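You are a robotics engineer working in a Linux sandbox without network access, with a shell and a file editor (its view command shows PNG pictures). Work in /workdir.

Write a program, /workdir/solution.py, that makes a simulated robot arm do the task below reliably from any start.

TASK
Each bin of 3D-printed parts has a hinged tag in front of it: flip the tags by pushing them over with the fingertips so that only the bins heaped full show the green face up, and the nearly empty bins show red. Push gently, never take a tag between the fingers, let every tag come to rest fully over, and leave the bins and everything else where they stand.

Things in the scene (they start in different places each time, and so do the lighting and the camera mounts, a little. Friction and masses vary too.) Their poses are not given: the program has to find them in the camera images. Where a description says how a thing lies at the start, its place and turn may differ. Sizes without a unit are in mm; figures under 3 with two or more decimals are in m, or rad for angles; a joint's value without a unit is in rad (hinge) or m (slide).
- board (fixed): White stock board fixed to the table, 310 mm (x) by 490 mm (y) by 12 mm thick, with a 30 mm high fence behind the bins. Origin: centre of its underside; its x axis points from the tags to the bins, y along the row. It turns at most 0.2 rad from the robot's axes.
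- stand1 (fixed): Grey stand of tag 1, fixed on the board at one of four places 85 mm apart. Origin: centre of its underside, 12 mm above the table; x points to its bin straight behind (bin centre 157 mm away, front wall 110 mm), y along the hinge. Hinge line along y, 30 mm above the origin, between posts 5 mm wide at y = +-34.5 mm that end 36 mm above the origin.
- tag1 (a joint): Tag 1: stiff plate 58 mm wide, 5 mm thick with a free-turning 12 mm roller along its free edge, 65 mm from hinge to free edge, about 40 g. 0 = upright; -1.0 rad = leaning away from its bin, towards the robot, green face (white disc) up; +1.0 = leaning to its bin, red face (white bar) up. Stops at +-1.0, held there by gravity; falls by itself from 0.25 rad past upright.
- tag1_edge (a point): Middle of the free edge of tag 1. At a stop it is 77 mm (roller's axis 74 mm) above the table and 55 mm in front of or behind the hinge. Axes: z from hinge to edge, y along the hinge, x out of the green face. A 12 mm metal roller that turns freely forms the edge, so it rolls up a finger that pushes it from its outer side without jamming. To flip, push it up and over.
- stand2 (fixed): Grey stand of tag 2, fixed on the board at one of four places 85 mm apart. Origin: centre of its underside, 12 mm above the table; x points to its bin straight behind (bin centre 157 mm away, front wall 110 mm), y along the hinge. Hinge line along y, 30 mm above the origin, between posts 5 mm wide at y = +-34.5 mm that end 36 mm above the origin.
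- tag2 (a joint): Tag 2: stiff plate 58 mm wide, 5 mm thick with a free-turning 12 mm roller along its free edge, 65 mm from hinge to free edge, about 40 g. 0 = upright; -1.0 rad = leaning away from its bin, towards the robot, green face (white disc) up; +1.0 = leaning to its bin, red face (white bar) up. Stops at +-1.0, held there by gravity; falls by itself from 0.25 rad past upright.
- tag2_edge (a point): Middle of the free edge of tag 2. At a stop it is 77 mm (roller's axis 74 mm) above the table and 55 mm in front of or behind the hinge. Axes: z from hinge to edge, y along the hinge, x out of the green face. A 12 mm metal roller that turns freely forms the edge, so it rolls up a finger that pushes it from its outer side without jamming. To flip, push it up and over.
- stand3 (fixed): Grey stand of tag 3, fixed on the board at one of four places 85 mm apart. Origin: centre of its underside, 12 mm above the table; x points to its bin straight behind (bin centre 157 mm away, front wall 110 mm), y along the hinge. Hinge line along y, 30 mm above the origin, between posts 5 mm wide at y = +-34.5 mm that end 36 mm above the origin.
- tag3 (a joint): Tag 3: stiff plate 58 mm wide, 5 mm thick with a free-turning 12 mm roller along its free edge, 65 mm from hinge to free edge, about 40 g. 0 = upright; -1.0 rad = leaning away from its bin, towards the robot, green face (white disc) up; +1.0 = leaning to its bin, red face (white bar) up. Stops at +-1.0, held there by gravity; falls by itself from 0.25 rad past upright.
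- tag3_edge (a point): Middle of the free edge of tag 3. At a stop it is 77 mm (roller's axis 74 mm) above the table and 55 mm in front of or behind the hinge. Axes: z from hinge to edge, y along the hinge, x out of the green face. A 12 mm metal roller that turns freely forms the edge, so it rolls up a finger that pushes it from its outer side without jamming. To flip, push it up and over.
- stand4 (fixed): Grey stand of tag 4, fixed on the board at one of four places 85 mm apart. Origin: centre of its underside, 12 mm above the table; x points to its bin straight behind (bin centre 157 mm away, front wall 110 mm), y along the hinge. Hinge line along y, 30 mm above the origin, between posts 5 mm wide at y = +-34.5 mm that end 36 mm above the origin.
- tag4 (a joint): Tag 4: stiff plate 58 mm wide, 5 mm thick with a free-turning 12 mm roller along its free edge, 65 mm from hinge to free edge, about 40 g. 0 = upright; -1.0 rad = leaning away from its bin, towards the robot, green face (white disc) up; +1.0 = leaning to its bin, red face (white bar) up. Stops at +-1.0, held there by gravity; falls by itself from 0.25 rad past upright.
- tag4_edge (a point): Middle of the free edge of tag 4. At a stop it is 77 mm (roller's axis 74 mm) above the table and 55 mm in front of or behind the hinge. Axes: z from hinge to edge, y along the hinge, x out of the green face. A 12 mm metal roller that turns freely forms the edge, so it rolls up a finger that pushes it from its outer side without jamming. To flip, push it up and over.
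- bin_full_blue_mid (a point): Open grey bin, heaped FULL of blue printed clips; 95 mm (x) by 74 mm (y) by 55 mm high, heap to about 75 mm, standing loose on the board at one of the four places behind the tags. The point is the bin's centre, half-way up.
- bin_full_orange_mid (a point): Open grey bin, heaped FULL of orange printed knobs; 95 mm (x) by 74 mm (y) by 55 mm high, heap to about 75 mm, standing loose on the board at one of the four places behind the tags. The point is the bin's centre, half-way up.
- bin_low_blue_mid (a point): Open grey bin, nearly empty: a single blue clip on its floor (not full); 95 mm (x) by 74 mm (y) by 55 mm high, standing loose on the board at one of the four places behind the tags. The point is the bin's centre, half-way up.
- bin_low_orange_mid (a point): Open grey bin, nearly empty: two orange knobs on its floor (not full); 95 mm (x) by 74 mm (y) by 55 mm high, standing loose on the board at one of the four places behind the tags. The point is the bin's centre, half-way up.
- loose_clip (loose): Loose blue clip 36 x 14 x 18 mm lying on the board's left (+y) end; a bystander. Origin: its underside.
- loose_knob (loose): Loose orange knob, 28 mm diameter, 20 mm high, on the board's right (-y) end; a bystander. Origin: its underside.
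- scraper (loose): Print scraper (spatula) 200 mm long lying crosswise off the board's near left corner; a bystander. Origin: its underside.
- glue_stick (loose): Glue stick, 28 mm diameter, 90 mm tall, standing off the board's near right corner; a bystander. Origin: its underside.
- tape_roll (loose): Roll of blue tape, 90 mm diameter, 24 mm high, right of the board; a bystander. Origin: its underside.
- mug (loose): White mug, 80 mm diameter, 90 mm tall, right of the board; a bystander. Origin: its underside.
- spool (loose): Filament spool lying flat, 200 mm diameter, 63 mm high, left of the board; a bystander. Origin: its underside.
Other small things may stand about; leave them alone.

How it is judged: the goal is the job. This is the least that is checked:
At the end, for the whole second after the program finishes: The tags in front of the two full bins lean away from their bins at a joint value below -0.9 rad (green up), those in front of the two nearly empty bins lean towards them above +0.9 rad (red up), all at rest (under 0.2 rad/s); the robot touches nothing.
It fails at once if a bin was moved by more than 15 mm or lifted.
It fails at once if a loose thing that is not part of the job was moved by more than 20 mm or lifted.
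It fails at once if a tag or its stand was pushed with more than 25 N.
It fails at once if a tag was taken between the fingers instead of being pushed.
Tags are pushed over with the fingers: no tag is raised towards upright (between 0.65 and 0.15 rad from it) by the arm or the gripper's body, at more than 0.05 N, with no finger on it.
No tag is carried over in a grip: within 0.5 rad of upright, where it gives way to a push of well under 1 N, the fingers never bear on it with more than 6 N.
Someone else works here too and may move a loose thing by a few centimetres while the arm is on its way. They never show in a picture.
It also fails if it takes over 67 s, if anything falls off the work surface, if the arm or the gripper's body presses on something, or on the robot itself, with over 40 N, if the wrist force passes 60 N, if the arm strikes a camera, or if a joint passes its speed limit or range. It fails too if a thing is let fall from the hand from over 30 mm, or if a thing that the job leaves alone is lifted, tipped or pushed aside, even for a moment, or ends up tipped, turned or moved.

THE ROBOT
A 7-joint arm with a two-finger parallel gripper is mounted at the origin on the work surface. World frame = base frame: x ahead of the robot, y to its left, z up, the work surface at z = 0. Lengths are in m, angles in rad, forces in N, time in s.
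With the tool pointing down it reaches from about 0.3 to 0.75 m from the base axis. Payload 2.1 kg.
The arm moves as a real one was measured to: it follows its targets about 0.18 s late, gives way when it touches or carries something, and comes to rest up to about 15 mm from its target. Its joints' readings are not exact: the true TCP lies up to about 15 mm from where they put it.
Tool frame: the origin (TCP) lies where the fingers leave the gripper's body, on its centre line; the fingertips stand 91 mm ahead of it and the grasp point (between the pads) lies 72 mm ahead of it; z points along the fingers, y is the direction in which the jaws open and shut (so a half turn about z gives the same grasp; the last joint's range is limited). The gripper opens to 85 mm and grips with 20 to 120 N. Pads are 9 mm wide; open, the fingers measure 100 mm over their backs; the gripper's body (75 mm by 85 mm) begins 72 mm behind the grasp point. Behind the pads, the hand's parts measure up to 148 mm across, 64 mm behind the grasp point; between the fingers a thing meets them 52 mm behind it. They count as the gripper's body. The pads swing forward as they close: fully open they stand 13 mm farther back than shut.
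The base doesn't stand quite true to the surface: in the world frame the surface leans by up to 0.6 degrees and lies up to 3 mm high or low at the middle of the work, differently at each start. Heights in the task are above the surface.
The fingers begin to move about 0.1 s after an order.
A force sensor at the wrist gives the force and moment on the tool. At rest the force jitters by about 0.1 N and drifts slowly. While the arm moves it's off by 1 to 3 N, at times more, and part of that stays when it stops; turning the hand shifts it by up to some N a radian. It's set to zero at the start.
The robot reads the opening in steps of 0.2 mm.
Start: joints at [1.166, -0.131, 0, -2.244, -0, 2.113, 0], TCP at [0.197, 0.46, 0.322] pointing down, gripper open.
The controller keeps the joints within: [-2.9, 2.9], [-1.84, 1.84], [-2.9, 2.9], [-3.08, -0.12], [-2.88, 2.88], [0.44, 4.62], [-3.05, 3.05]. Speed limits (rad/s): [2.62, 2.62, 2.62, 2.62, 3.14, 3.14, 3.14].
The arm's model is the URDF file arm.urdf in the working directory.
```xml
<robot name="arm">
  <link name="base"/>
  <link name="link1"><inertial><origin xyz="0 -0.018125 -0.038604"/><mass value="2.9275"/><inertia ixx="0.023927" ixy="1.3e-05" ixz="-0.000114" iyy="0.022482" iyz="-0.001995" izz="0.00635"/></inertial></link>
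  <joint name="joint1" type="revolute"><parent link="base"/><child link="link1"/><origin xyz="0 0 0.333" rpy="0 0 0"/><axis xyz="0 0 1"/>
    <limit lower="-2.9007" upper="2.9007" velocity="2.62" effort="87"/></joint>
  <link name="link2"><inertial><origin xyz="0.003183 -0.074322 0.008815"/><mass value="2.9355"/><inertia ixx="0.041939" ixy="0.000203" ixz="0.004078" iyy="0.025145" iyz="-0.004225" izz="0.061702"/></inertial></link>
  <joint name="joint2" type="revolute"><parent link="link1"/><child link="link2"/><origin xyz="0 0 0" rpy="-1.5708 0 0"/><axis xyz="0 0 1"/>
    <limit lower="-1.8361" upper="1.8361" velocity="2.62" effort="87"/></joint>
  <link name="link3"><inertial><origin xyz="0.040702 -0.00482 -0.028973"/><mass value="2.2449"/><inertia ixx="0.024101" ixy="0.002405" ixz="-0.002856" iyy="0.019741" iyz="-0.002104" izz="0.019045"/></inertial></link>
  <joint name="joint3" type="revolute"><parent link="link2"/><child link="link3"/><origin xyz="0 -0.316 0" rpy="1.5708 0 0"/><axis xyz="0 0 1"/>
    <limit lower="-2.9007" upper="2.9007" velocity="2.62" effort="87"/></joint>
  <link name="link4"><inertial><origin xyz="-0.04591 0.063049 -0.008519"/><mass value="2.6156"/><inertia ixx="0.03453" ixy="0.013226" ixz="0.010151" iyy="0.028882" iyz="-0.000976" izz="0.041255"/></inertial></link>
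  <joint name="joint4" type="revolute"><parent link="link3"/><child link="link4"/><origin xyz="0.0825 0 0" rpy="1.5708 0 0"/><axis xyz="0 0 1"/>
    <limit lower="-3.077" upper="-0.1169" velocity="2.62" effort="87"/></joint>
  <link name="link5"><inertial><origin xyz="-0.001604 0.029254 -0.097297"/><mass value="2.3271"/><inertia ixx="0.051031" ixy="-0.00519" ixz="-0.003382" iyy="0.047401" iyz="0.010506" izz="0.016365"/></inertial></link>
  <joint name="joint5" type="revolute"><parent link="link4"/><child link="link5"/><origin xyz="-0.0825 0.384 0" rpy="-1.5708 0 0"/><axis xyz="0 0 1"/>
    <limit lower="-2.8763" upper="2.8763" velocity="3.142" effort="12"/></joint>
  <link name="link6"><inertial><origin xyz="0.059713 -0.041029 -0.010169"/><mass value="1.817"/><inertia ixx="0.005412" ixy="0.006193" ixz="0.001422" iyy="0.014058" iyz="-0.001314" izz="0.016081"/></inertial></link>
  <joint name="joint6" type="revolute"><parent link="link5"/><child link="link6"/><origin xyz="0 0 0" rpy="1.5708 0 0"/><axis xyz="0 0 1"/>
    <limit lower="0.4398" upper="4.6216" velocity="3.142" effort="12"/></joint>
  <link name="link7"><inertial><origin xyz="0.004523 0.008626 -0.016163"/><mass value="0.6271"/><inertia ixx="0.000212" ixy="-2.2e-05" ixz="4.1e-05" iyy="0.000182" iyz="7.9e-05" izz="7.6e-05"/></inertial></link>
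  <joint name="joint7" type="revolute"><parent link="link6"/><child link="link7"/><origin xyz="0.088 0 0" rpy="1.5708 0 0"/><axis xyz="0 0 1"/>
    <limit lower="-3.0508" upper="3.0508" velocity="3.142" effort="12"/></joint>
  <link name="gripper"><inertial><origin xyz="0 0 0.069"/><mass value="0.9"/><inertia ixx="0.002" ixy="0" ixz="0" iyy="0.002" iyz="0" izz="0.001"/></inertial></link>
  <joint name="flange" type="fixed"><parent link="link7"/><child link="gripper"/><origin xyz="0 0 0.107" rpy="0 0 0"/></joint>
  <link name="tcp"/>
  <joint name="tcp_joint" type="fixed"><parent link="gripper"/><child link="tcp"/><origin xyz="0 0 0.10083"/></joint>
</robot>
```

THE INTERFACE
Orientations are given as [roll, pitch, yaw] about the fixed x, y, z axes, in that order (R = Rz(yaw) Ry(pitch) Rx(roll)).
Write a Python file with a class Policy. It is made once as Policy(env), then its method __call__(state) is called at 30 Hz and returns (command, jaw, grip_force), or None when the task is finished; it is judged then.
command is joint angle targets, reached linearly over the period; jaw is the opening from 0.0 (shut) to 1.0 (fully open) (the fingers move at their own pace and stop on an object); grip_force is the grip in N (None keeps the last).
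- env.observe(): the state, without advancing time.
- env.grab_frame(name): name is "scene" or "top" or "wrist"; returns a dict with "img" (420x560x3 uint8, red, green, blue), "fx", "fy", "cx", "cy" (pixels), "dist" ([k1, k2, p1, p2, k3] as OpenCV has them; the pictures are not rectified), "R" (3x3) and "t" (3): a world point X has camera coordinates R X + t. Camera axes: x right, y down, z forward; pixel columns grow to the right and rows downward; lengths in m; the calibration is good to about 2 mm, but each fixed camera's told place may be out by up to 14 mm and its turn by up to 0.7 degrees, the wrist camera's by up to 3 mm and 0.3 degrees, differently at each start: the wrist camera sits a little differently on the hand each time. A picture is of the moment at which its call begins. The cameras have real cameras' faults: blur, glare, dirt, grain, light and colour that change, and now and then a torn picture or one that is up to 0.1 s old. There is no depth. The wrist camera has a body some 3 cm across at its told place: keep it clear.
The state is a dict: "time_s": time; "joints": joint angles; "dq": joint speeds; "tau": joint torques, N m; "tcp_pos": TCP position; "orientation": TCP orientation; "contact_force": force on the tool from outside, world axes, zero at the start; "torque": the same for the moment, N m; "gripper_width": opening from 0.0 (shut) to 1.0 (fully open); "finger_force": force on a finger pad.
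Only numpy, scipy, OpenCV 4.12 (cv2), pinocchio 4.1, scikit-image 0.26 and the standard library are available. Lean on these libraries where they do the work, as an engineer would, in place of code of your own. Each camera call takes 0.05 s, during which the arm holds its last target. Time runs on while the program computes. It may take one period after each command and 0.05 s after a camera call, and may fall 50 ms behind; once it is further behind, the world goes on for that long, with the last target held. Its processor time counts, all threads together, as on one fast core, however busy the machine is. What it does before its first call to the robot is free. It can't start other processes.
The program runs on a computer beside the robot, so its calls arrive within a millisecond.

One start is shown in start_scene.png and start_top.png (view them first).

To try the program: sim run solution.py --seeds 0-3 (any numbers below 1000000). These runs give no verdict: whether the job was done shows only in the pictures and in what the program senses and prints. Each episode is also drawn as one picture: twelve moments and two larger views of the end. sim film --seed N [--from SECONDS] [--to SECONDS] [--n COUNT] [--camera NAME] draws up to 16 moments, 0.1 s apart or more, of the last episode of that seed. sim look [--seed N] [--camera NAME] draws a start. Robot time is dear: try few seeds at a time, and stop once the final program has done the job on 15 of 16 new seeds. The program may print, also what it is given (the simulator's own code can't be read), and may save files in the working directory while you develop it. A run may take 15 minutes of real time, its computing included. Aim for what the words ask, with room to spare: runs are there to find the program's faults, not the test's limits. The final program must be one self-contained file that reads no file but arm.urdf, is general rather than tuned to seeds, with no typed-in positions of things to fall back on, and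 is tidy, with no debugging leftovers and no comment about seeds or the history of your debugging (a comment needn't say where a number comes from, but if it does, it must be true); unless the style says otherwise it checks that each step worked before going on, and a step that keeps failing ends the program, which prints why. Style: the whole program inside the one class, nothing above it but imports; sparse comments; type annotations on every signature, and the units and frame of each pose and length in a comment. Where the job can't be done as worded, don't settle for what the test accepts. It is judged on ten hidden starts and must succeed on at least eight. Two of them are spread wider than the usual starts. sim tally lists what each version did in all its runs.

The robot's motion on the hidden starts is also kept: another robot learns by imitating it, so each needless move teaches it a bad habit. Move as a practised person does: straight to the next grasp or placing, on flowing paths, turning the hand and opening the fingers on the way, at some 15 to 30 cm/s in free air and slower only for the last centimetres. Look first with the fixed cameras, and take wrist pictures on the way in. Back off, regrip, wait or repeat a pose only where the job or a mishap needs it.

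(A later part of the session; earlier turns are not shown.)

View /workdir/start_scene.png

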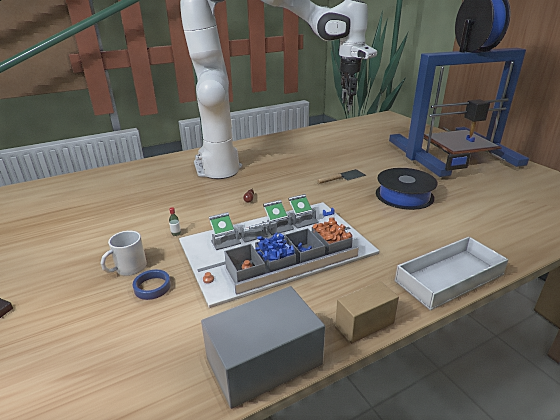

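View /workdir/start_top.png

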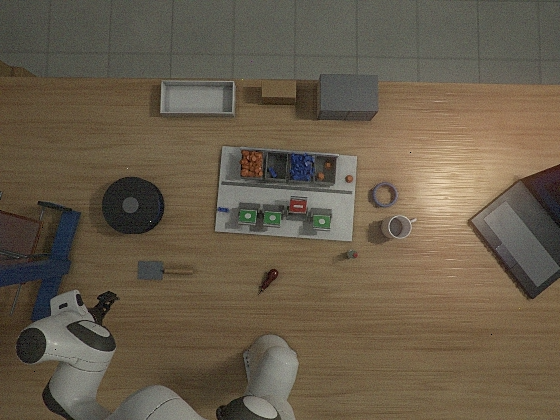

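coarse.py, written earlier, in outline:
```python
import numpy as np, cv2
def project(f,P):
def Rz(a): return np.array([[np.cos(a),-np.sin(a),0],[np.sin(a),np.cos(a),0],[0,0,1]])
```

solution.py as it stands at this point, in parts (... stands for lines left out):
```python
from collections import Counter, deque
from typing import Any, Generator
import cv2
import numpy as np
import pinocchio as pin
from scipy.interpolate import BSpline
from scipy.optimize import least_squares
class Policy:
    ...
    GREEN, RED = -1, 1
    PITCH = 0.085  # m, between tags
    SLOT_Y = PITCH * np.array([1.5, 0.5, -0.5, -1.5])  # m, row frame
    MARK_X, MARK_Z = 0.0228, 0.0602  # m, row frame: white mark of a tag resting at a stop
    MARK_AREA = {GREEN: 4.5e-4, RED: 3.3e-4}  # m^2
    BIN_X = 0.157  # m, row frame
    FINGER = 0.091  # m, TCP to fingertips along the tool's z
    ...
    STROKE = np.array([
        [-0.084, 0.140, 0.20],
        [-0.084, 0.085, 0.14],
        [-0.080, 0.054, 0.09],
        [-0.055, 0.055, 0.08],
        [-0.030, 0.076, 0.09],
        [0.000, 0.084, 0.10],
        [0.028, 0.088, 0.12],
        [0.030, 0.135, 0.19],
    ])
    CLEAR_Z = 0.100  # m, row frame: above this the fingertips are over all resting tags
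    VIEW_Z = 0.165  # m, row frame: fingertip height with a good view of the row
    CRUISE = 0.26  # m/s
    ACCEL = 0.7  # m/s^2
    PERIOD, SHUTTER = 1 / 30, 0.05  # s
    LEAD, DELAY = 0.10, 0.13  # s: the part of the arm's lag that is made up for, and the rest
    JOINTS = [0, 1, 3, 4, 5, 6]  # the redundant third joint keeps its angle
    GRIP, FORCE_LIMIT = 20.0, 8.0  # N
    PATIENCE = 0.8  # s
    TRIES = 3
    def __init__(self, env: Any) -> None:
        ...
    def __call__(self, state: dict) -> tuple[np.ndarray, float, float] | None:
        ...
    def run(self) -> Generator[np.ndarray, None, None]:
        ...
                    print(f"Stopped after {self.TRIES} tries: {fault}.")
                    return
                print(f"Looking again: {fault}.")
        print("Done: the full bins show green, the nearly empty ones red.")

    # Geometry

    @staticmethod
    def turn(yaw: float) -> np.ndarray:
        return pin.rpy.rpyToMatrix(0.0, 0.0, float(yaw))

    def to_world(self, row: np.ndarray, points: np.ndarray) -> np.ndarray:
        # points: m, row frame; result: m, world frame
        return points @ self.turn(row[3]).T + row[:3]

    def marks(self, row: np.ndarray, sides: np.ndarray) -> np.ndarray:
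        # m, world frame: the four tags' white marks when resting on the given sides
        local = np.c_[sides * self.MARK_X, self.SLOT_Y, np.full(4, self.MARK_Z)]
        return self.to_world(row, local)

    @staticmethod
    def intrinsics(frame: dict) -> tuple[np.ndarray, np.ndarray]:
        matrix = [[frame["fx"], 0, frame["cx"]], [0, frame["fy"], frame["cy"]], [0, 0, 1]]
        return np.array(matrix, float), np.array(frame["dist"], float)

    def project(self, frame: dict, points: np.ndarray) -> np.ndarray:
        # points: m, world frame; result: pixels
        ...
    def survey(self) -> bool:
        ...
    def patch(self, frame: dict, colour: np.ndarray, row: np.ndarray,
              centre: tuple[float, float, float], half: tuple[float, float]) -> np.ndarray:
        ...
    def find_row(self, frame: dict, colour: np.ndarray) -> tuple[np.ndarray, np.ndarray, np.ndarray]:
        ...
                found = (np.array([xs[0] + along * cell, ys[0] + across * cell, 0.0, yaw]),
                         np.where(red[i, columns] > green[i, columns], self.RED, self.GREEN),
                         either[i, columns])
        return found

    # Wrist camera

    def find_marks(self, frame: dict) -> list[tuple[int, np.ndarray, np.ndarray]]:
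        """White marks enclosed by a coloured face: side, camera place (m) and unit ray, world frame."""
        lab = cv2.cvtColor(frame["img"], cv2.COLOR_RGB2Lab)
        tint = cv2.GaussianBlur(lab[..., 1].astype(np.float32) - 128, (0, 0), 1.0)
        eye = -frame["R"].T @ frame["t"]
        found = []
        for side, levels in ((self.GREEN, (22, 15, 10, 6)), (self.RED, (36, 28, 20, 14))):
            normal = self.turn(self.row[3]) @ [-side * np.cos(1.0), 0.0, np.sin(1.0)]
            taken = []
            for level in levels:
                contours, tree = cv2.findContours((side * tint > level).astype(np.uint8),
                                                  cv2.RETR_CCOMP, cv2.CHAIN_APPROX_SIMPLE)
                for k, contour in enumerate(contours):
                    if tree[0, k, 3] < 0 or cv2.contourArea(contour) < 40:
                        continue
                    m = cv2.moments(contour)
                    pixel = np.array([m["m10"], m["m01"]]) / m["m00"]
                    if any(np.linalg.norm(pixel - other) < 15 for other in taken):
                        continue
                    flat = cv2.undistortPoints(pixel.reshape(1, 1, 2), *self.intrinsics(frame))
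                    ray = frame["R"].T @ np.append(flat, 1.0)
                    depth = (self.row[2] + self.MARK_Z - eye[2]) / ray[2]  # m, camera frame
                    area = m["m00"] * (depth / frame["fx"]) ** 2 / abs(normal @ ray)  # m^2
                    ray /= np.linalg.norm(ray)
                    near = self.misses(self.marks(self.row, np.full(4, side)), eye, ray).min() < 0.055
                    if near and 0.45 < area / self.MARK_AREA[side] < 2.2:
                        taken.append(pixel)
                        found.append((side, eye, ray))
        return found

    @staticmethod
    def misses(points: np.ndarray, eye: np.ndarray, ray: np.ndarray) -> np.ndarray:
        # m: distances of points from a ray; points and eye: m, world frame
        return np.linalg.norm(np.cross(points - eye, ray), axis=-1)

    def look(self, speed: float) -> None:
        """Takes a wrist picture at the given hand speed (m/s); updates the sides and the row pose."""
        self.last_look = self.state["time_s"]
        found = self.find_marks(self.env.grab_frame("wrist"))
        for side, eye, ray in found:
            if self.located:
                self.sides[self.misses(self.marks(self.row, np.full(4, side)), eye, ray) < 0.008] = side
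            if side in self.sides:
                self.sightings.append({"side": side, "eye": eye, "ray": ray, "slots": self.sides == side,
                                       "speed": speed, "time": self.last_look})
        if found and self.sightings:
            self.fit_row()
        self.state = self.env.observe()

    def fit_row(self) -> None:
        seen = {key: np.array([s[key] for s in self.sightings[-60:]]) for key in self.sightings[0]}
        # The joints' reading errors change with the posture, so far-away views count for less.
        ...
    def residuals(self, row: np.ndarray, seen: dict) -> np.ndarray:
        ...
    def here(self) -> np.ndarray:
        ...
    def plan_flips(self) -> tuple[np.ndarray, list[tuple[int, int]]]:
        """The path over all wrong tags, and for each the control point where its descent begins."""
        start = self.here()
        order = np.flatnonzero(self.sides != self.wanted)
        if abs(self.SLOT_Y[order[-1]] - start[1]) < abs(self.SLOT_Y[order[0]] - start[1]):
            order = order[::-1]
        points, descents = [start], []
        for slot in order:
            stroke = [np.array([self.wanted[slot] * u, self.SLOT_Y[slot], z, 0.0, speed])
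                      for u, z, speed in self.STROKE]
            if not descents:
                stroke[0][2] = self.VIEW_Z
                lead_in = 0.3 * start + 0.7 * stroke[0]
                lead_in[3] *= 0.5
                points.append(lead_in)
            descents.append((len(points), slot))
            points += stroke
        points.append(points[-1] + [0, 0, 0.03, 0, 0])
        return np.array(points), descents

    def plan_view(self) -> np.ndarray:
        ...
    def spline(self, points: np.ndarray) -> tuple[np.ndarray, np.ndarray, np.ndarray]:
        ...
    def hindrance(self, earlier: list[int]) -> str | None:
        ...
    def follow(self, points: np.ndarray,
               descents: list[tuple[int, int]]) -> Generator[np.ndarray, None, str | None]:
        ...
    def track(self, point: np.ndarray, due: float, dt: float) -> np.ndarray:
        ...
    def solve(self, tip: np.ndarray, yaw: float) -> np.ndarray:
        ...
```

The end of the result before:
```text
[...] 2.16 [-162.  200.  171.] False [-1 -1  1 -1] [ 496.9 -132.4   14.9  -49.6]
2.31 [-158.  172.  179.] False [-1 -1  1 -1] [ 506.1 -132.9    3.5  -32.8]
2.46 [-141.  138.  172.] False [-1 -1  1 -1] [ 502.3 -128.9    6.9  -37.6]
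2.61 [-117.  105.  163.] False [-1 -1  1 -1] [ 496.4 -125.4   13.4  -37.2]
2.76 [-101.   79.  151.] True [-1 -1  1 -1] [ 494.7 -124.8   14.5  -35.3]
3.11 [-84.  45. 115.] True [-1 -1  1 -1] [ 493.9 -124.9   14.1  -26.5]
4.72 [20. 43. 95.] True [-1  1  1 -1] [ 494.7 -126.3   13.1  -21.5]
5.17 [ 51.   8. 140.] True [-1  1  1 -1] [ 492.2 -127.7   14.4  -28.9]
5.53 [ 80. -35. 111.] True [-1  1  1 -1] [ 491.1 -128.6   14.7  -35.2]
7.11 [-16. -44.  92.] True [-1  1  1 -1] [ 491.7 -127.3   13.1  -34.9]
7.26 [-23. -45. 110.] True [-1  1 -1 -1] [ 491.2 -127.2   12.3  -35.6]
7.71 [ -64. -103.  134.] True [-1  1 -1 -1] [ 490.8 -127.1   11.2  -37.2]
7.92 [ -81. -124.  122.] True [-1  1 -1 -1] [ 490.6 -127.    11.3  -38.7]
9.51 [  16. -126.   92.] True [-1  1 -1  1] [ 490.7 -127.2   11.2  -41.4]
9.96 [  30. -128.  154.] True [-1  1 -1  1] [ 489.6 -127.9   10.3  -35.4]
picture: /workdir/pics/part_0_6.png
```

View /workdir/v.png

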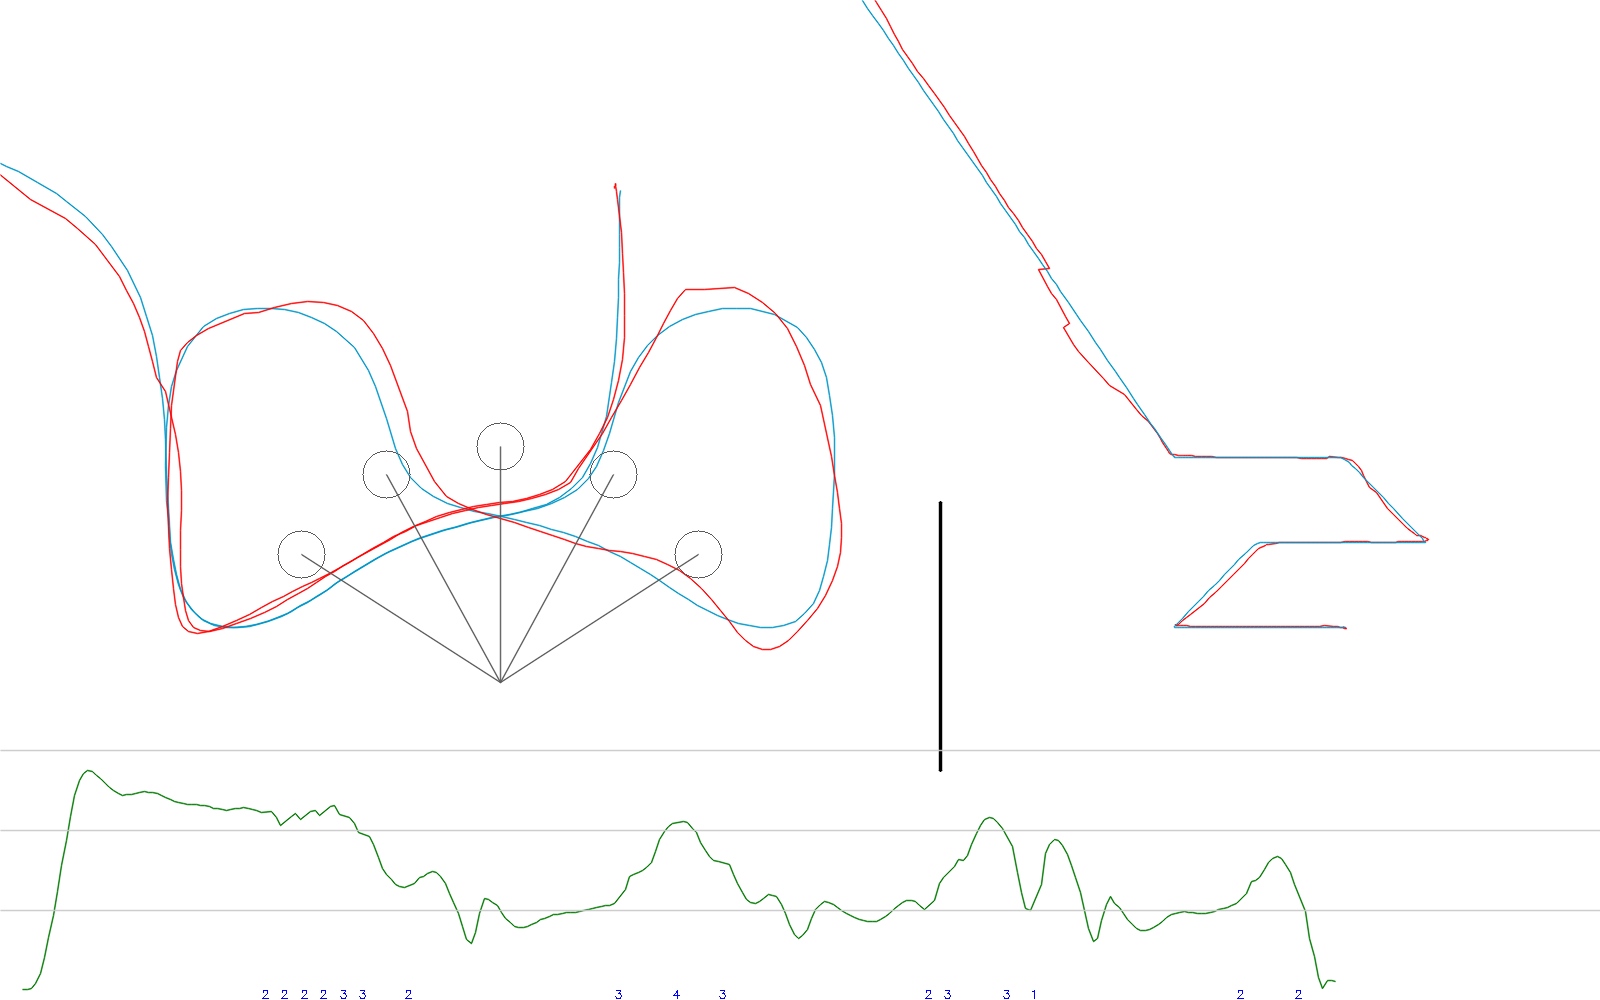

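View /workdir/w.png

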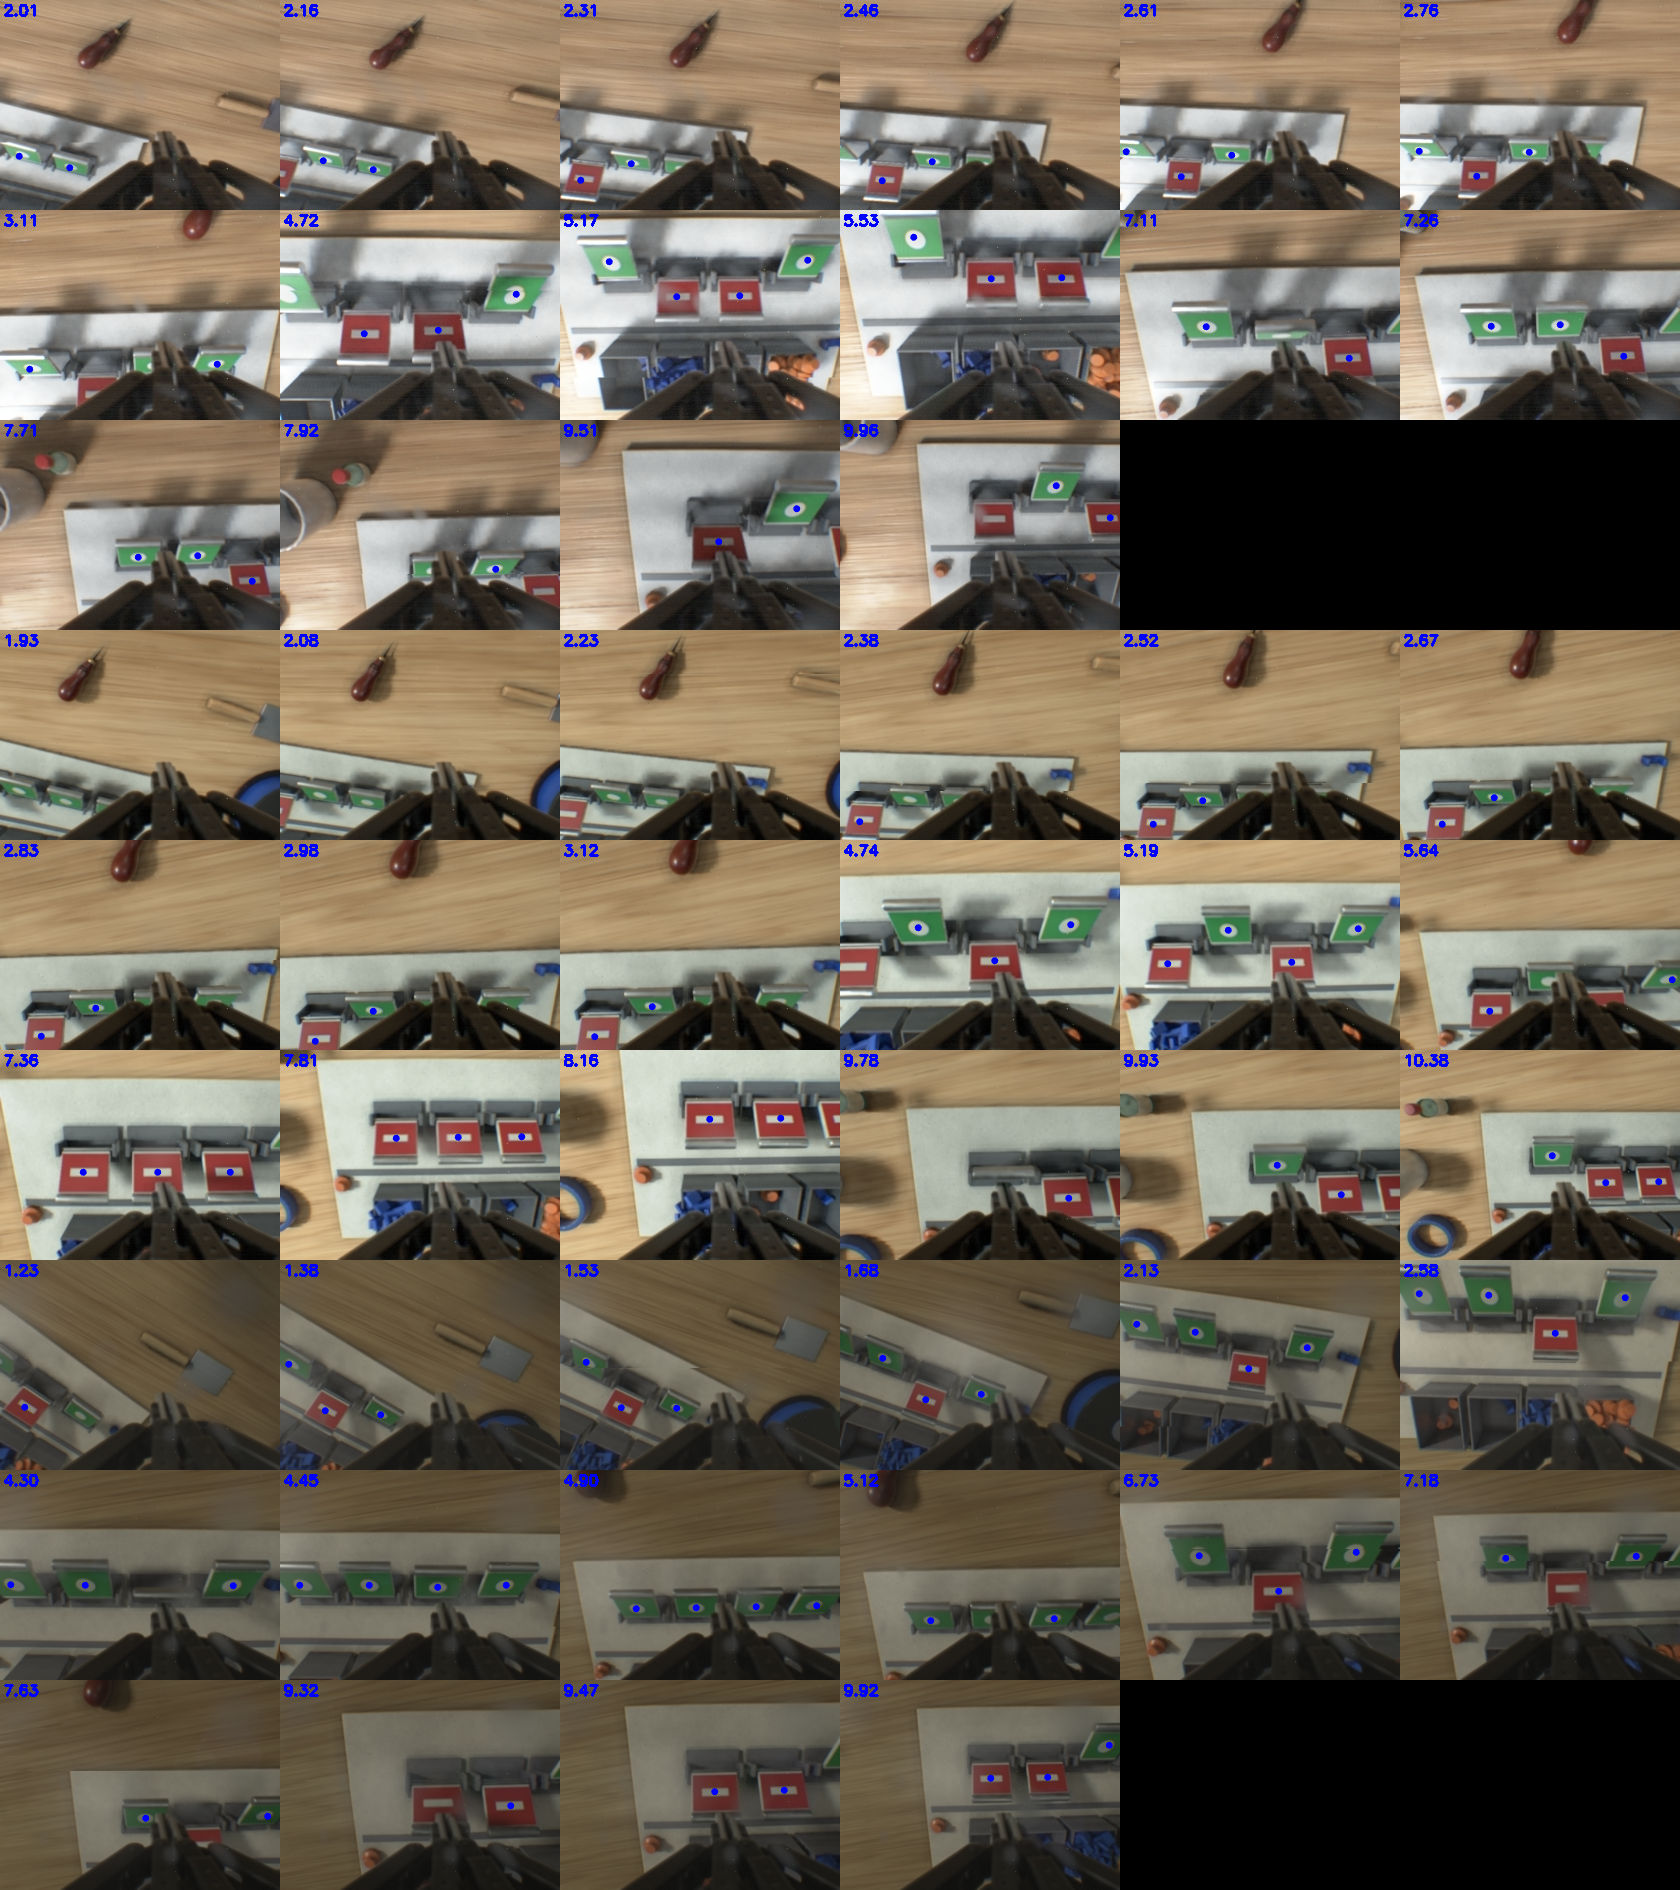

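```bash
cd /workdir; cat > crop.py <<'E'
import pickle,cv2,numpy as np
from solution import Policy
from coarse import project
p=Policy.__new__(Policy);rows=[]
for n,t,k,s in [('r_479_-50',2.08,2,-1),('r_479_-50',2.38,2,-1),('r_479_-50',2.98,0,-1),('r_486_-127',9.96,3,1),('r_516_163',7.18,2,1),('r_516_163',9.32,3,1)]:
    L,F=pickle.load(open(f'data/{n}.pkl','rb'));st,f,r=min(F,key=lambda a:abs(a[0]['time_s']-t))
    u,v=project(f,p.marks(L[-1]['row'],np.full(4,s))[k]).astype(int);u=max(u,60)
    c=f['img'][v-45:v+45,u-60:u+60];lab=cv2.cvtColor(c,cv2.COLOR_RGB2Lab);a=s*(lab[...,1].astype(float)-128)
    print(n,t,np.percentile(a,[50,90,99]))
    rows.append(np.vstack([c[...,::-1],cv2.applyColorMap(np.clip(a*5,0,255).astype(np.uint8),cv2.COLORMAP_JET),cv2.cvtColor(c.min(2),cv2.COLOR_GRAY2BGR)]))
cv2.imwrite('v.png',cv2.resize(np.hstack(rows),None,fx=2.4,fy=2.4,interpolation=cv2.INTER_NEAREST))
E
python crop.py
```

View /workdir/v.png

View /workdir/pics/part_0_6.png

```text
r_479_-50 2.08 [ 4. 15. 31.]
r_479_-50 2.38 [ 4. 17. 32.]
r_479_-50 2.98 [ 1. 12. 27.]
r_486_-127 9.96 [ 3. 29. 34.]
r_516_163 7.18 [ 3.   25.   26.01]
r_516_163 9.32 [ 7. 21. 23.]
```

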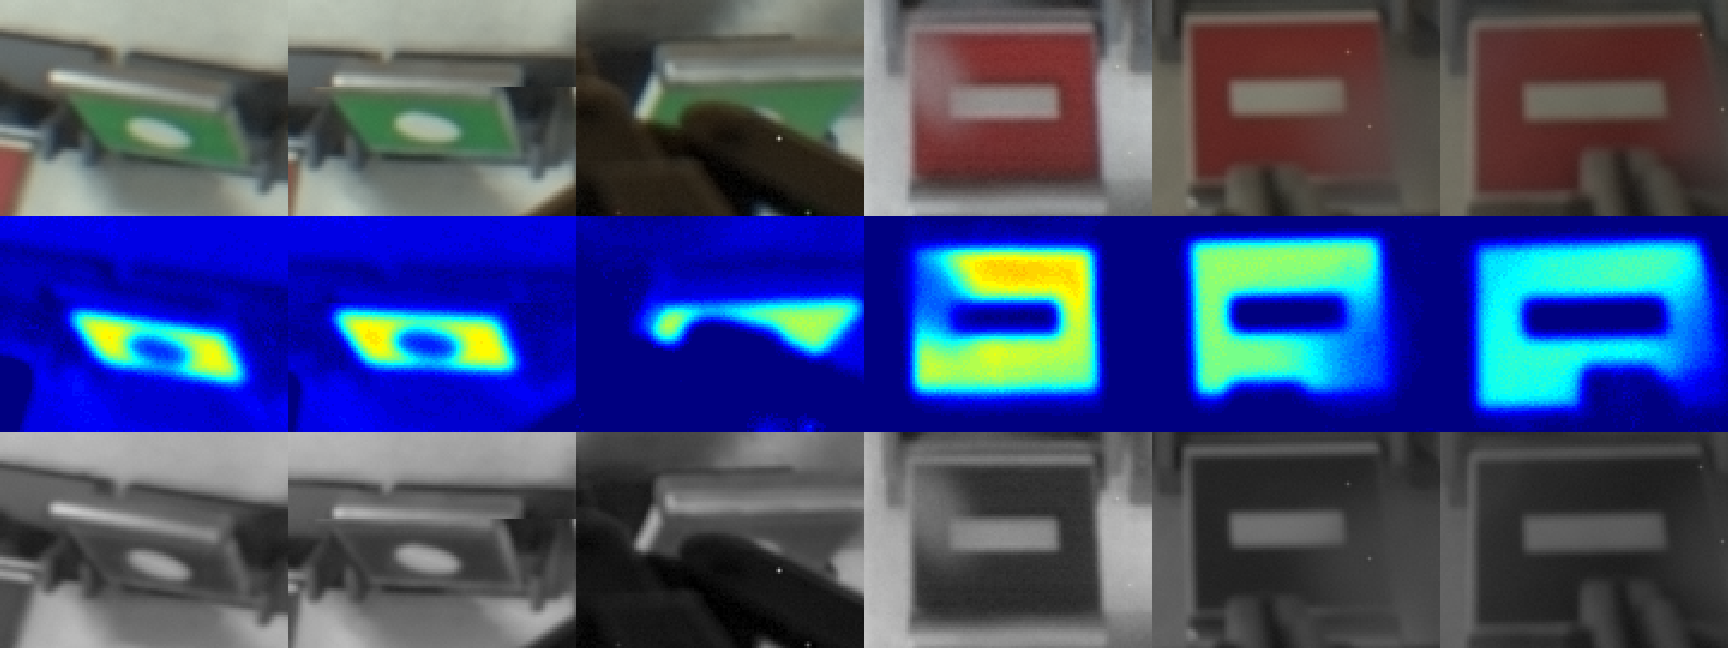

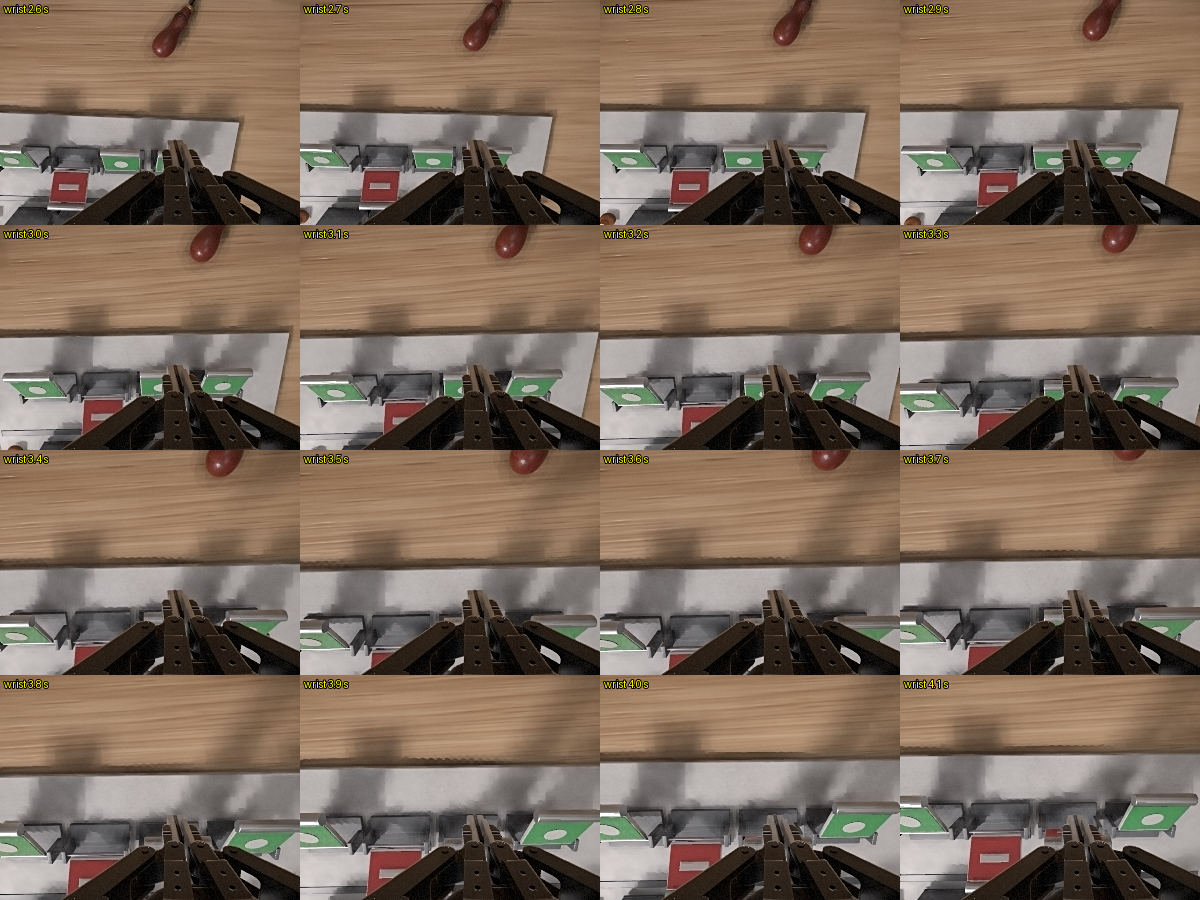

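```bash
cd /workdir; cp solution.py old.py; python - <<'E'
s=open('solution.py').read()
a=s.index("    def find_marks");b=s.index("    @staticmethod\n    def misses")
s=s[:a]+'''    def find_marks(self, frame: dict) -> list[tuple[int, np.ndarray, np.ndarray]]:
        """White marks enclosed by a coloured face: side, camera place (m) and unit ray, world frame."""
        smooth = cv2.GaussianBlur(frame["img"], (0, 0), 1.0)
        tint = cv2.cvtColor(smooth, cv2.COLOR_RGB2Lab)[..., 1].astype(np.int16) - 128
        white = smooth.min(axis=2)
        eye = -frame["R"].T @ frame["t"]
        found = []
        for side in (self.GREEN, self.RED):
            normal = self.turn(self.row[3]) @ [-side * np.cos(1.0), 0.0, np.sin(1.0)]
            expected, colour, taken = self.marks(self.row, np.full(4, side)), side * tint, []
            for hole in self.holes(colour):
                m = cv2.moments(hole)
                pixel = np.array([m["m10"], m["m01"]]) / m["m00"]
                if any(np.linalg.norm(pixel - other) < 15 for other in taken):
                    continue
                flat = cv2.undistortPoints(pixel.reshape(1, 1, 2), *self.intrinsics(frame))
                ray = frame["R"].T @ np.append(flat, 1.0)
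                depth = (expected[0, 2] - eye[2]) / ray[2]  # m, camera frame
                area = m["m00"] * (depth / frame["fx"]) ** 2 / abs(normal @ ray)  # m^2
                ray /= np.linalg.norm(ray)
                if (0.45 < area / self.MARK_AREA[side] < 2.0 and self.misses(expected, eye, ray).min() < 0.055
                        and self.contrast(colour, hole) < -5 and self.contrast(white, hole) > 8):
                    taken.append(pixel)
                    found.append((side, eye, ray))
        return found

    @staticmethod
    def holes(colour: np.ndarray) -> Generator[np.ndarray, None, None]:
        """Outlines of holes in coloured areas, from strong colour down to washed-out colour."""
        for level in (36, 29, 23, 19, 16, 13, 10, 7, 4):
            outlines, tree = cv2.findContours((colour > level).astype(np.uint8),
                                              cv2.RETR_CCOMP, cv2.CHAIN_APPROX_SIMPLE)
            for k, outline in enumerate(outlines):
                if tree[0, k, 3] >= 0 and 60 < cv2.contourArea(outline) < 4000:
                    yield outline

    @staticmethod
    def contrast(channel: np.ndarray, outline: np.ndarray) -> float:
        """The channel's value inside an outline less that in a band around it."""
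        x, y, w, h = cv2.boundingRect(outline)
        left, top = max(x - 5, 0), max(y - 5, 0)
        crop = channel[top:y + h + 5, left:x + w + 5]
        inside = cv2.fillPoly(np.zeros(crop.shape, np.uint8), [outline], 1, offset=(-left, -top))
        band = cv2.dilate(inside, np.ones((9, 9), np.uint8)) > inside
        return float(np.median(crop[inside > 0]) - np.median(crop[band]))

'''+s[b:]
s=s.replace("""                lead_in = 0.3 * start + 0.7 * stroke[0]
                lead_in[3] *= 0.5
""","""                # The hand is turned, and near the row, early enough to see the tags on the way in.
                lead_in = start + [0.8, 0.65, 0.6, 0.85, 0.6] * (stroke[0] - start)
""")
open('solution.py','w').write(s)
E
cat > det.py <<'E'
import pickle,glob,numpy as np,time,old,solution
for n in sorted(glob.glob('data/r_*.pkl')):
    L,F=pickle.load(open(n,'rb'));o=[]
    for M in (old,solution):
        p=M.Policy.__new__(M.Policy);p.row=L[-1]['row'];E=[];T=[]
        for st,f,_ in F:
            t=time.process_time();r=p.find_marks(f);T.append(time.process_time()-t)
            E+=[p.misses(p.marks(p.row,np.full(4,s)),e,d).min() for s,e,d in r]
        o.append((len(E),(np.sort(E)[-4:]*1e3).round().tolist(),round(max(T)*1e3)))
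    print(n,o)
E
python det.py
```

```text
data/r_479_-50.pkl [(34, [6.0, 6.0, 6.0, 7.0], 94), (37, [6.0, 7.0, 9.0, 11.0], 23)]
data/r_486_-127.pkl [(39, [10.0, 10.0, 10.0, 11.0], 8), (40, [10.0, 10.0, 10.0, 11.0], 21)]
data/r_514_-125.pkl [(21, [6.0, 6.0, 9.0, 9.0], 7), (18, [5.0, 6.0, 6.0, 6.0], 21)]
data/r_516_163.pkl [(44, [10.0, 10.0, 11.0, 12.0], 8), (45, [10.0, 10.0, 11.0, 12.0], 19)]
data/r_518_27.pkl [(37, [10.0, 10.0, 12.0, 12.0], 6), (31, [10.0, 10.0, 12.0, 12.0], 18)]
data/r_550_26.pkl [(25, [7.0, 7.0, 8.0, 8.0], 8), (25, [7.0, 7.0, 8.0, 8.0], 23)]
```

```bash
cd /workdir; cat > det2.py <<'E'
import pickle,glob,numpy as np,solution,cv2
class P(solution.Policy):
    def contrast(s,ch,o):
        v=solution.Policy.contrast(ch,o); s.log.append(v); s.o=o; return -99 if ch.dtype==np.int16 else 99
for n in sorted(glob.glob('data/r_*.pkl')):
    L,F=pickle.load(open(n,'rb'));p=P.__new__(P);p.row=L[-1]['row'];R=[]
    for st,f,_ in F:
        p.log=[];r=p.find_marks(f)
        R+=[(s,p.log[2*i],p.log[2*i+1],round(1e3*p.misses(p.marks(p.row,np.full(4,s)),e,d).min())) for i,(s,e,d) in enumerate(r)]
    print(n,len(R),[r for r in R if r[1]>-8 or r[2]<15 or r[3]>13])
E
python det2.py
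```

```text
data/r_479_-50.pkl 41 [(-1, -7.0, 52.5, 11), (-1, -6.0, 52.0, 9), (-1, -2.0, -42.0, 26), (-1, -1.0, -49.0, 26), (-1, -1.0, 2.0, 54), (-1, -1.0, 1.0, 32)]
data/r_486_-127.pkl 40 []
data/r_514_-125.pkl 19 [(-1, -6.0, 52.0, 6), (-1, -4.0, 41.0, 5), (-1, -7.0, 48.0, 6)]
data/r_516_163.pkl 47 [(-1, -6.0, 38.0, 10), (-1, -7.0, 39.5, 9), (-1, -5.0, 30.0, 9), (-1, -7.0, 32.0, 6), (-1, -7.0, 27.0, 4), (-1, -6.0, 25.0, 1), (-1, -7.0, 24.5, 4), (-1, -6.0, 24.0, 3), (-1, -5.0, 22.0, 5)]
data/r_518_27.pkl 36 [(-1, -7.0, 35.0, 4), (-1, -7.0, 34.0, 7), (-1, -6.0, 32.5, 6), (-1, -7.0, 35.0, 5), (-1, -7.0, 36.5, 7), (-1, -6.0, 36.0, 6), (-1, -5.0, 27.0, 6), (-1, -6.0, 30.0, 3), (-1, -4.0, 27.0, 5), (-1, -5.0, 32.0, 5), (-1, -5.0, 28.0, 4), (-1, -7.0, 25.0, 4), (-1, -5.0, 24.0, 1)]
data/r_550_26.pkl 25 [(-1, -7.0, 39.5, 8), (-1, -7.0, 38.5, 8), (-1, -7.0, 40.0, 7), (-1, -6.0, 29.0, 6)]
```

```bash
cd /workdir; python - <<'E'
s=open('solution.py').read()
s=s.replace("""                if (0.45 < area / self.MARK_AREA[side] < 2.0 and self.misses(expected, eye, ray).min() < 0.055
                        and self.contrast(colour, hole) < -5 and self.contrast(white, hole) > 8):
""","""                near = self.misses(expected, eye, ray).min() < 0.055
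                if near and 0.45 < area / self.MARK_AREA[side] < 2.2 and self.contrast(white, hole) > 8:
""")
s=s.replace("expected, colour, taken = self.marks(self.row, np.full(4, side)), side * tint, []","expected, taken = self.marks(self.row, np.full(4, side)), []").replace("self.holes(colour):","self.holes(side * tint):")
open('solution.py','w').write(s)
E
python det.py; python - <<'E'
import pickle,glob,numpy as np
for n in sorted(glob.glob('/workdir/data/r_*.pkl')):
    L,F=pickle.load(open(n,'rb'));b=L[0]['st']['contact_force'];m=0
    for l in L:
        f=l['st']['contact_force']
        if l['pt'][2]>.1:b=.8*b+.2*f
        else:m=max(m,np.linalg.norm(f-b))
    print(n,round(m,1))
E
cat solution.py tail.py > dev.py; cat >> dev.py <<'E'
Logged=Policy
class Policy(Logged):
    n=0
    def plan_flips(s):
        p,d=super().plan_flips(); s.n+=1; i=d[0][0]
        if s.n==1: p[i+1:i+7,2]=np.maximum(p[i+1:i+7,2],.097)
        if s.n==2: p[i:i+3,0]=np.sign(p[i,0])*.048
        return p,d
E
sim run dev.py --seeds 3
```

```text
data/r_479_-50.pkl [(34, [6.0, 6.0, 6.0, 7.0], 91), (37, [6.0, 7.0, 9.0, 11.0], 21)]
data/r_486_-127.pkl [(39, [10.0, 10.0, 10.0, 11.0], 7), (40, [10.0, 10.0, 10.0, 11.0], 20)]
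data/r_514_-125.pkl [(21, [6.0, 6.0, 9.0, 9.0], 6), (19, [5.0, 6.0, 6.0, 6.0], 18)]
data/r_516_163.pkl [(44, [10.0, 10.0, 11.0, 12.0], 7), (47, [10.0, 10.0, 11.0, 12.0], 17)]
data/r_518_27.pkl [(37, [10.0, 10.0, 12.0, 12.0], 7), (36, [10.0, 10.0, 12.0, 12.0], 16)]
data/r_550_26.pkl [(25, [7.0, 7.0, 8.0, 8.0], 6), (25, [7.0, 7.0, 8.0, 8.0], 20)]
/workdir/data/r_479_-50.pkl 3.4
/workdir/data/r_486_-127.pkl 2.9
/workdir/data/r_514_-125.pkl 4.2
/workdir/data/r_516_163.pkl 3.6
/workdir/data/r_518_27.pkl 4.5
/workdir/data/r_550_26.pkl 4.0
seed 3: ran (19.12 s, 0.1 s of it while the program computed)
  peaks (forces smoothed over 0.04 s; joint_speed as a share of its limit): {'wrist_N': 13.8, 'joint_speed': 0.32}
  printed:
    Looking again: tag 2 from the left is not seen lying over.
    Looking again: the fingers met more resistance than a tag gives.
    Done: the full bins show green, the nearly empty ones red.
    r_541_-35 rough [ 0.541 -0.035  0.     0.02 ] diff [ 2. -2.  4. 21.] [-1 -1  1 -1] [-1  1 -1  1]
seed 3 drawn, picture: /workdir/pics/film_10_3.png
1 run
```

```bash
cd /workdir; cat > det3.py <<'E'
import pickle,glob,numpy as np,old,solution,cv2
from coarse import project
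ims=[]
for n in sorted(glob.glob('data/r_*.pkl')):
    L,F=pickle.load(open(n,'rb'));ps=[M.Policy.__new__(M.Policy) for M in (old,solution)]
    for p in ps:p.row=L[-1]['row']
    for st,f,_ in F:
        a,b=(p.find_marks(f) for p in ps)
        for s,e,d in a:
            if not any(np.linalg.norm(d-x[2])<.02 for x in b):
                u,v=project(f,e+d).astype(int);c=cv2.copyMakeBorder(f['img'],60,60,60,60,0)[v:v+120,u:u+120]
                t=s*(cv2.cvtColor(c,cv2.COLOR_RGB2Lab)[...,1].astype(float)-128)
                ims.append(np.vstack([c[...,::-1],cv2.applyColorMap(np.clip(t*5,0,255).astype(np.uint8),cv2.COLORMAP_JET)]));print(n,st['time_s'])
cv2.imwrite('v.png',cv2.resize(np.hstack(ims),None,fx=1.5,fy=1.5))
E
python det3.py
```

View /workdir/v.png

```text
data/r_486_-127.pkl 2.0083
data/r_514_-125.pkl 2.3167
data/r_514_-125.pkl 2.3167
data/r_518_27.pkl 5.2333
```

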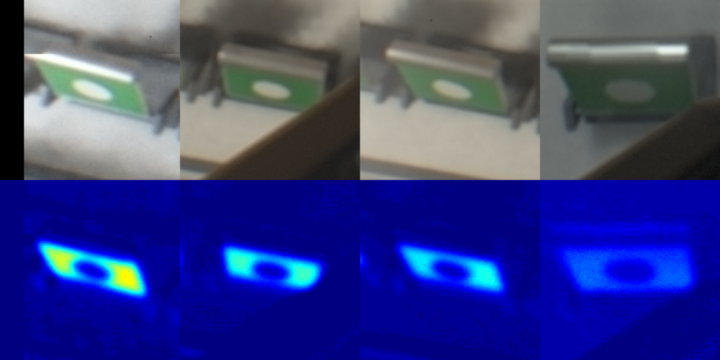

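```bash
cd /workdir; cp solution.py base.py; for k in 0 0.1 0.2 0.4; do python - $k <<'E'
import sys
s=open('base.py').read()
s=s.replace("        eye = -frame","        # Colour is smeared in the pictures; the sharper brightness deepens the holes.\n        shine = %s * cv2.morphologyEx(white, cv2.MORPH_TOPHAT, np.ones((41, 41), np.uint8))\n        eye = -frame"%sys.argv[1])
s=s.replace("self.holes(side * tint)","self.holes(side * tint - shine)").replace("(36, 29, 23, 19, 16, 13, 10, 7, 4)","(32, 24, 18, 14, 11, 8, 6, 4, 2)")
open('solution.py','w').write(s)
E
echo $k; python det.py | cut -d')' -f2; done
```

```text
0
, (38, [7.0, 7.0, 8.0, 10.0], 29
, (41, [10.0, 10.0, 10.0, 11.0], 31
, (21, [6.0, 6.0, 9.0, 9.0], 24
, (47, [10.0, 10.0, 11.0, 12.0], 29
, (37, [10.0, 10.0, 12.0, 12.0], 27
, (120, [11.0, 11.0, 11.0, 12.0], 33
, (25, [7.0, 7.0, 8.0, 8.0], 22
0.1
, (42, [10.0, 11.0, 11.0, 27.0], 37
, (42, [10.0, 10.0, 11.0, 13.0], 30
, (22, [6.0, 6.0, 9.0, 9.0], 27
, (47, [10.0, 10.0, 11.0, 12.0], 28
, (37, [10.0, 10.0, 12.0, 12.0], 28
, (123, [11.0, 11.0, 12.0, 12.0], 32
, (25, [7.0, 7.0, 8.0, 8.0], 26
0.2
, (43, [11.0, 11.0, 27.0, 33.0], 31
, (41, [10.0, 10.0, 11.0, 11.0], 29
, (22, [6.0, 6.0, 8.0, 8.0], 26
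, (47, [10.0, 11.0, 11.0, 12.0], 25
, (37, [10.0, 10.0, 12.0, 12.0], 24
, (123, [11.0, 11.0, 12.0, 12.0], 28
, (26, [7.0, 7.0, 8.0, 8.0], 28
0.4
, (38, [8.0, 11.0, 11.0, 11.0], 28
, (35, [10.0, 10.0, 11.0, 11.0], 26
, (21, [5.0, 6.0, 6.0, 8.0], 25
, (46, [10.0, 10.0, 11.0, 12.0], 26
, (37, [10.0, 10.0, 12.0, 12.0], 24
, (119, [10.0, 10.0, 11.0, 11.0], 29
, (24, [7.0, 7.0, 8.0, 8.0], 25
```

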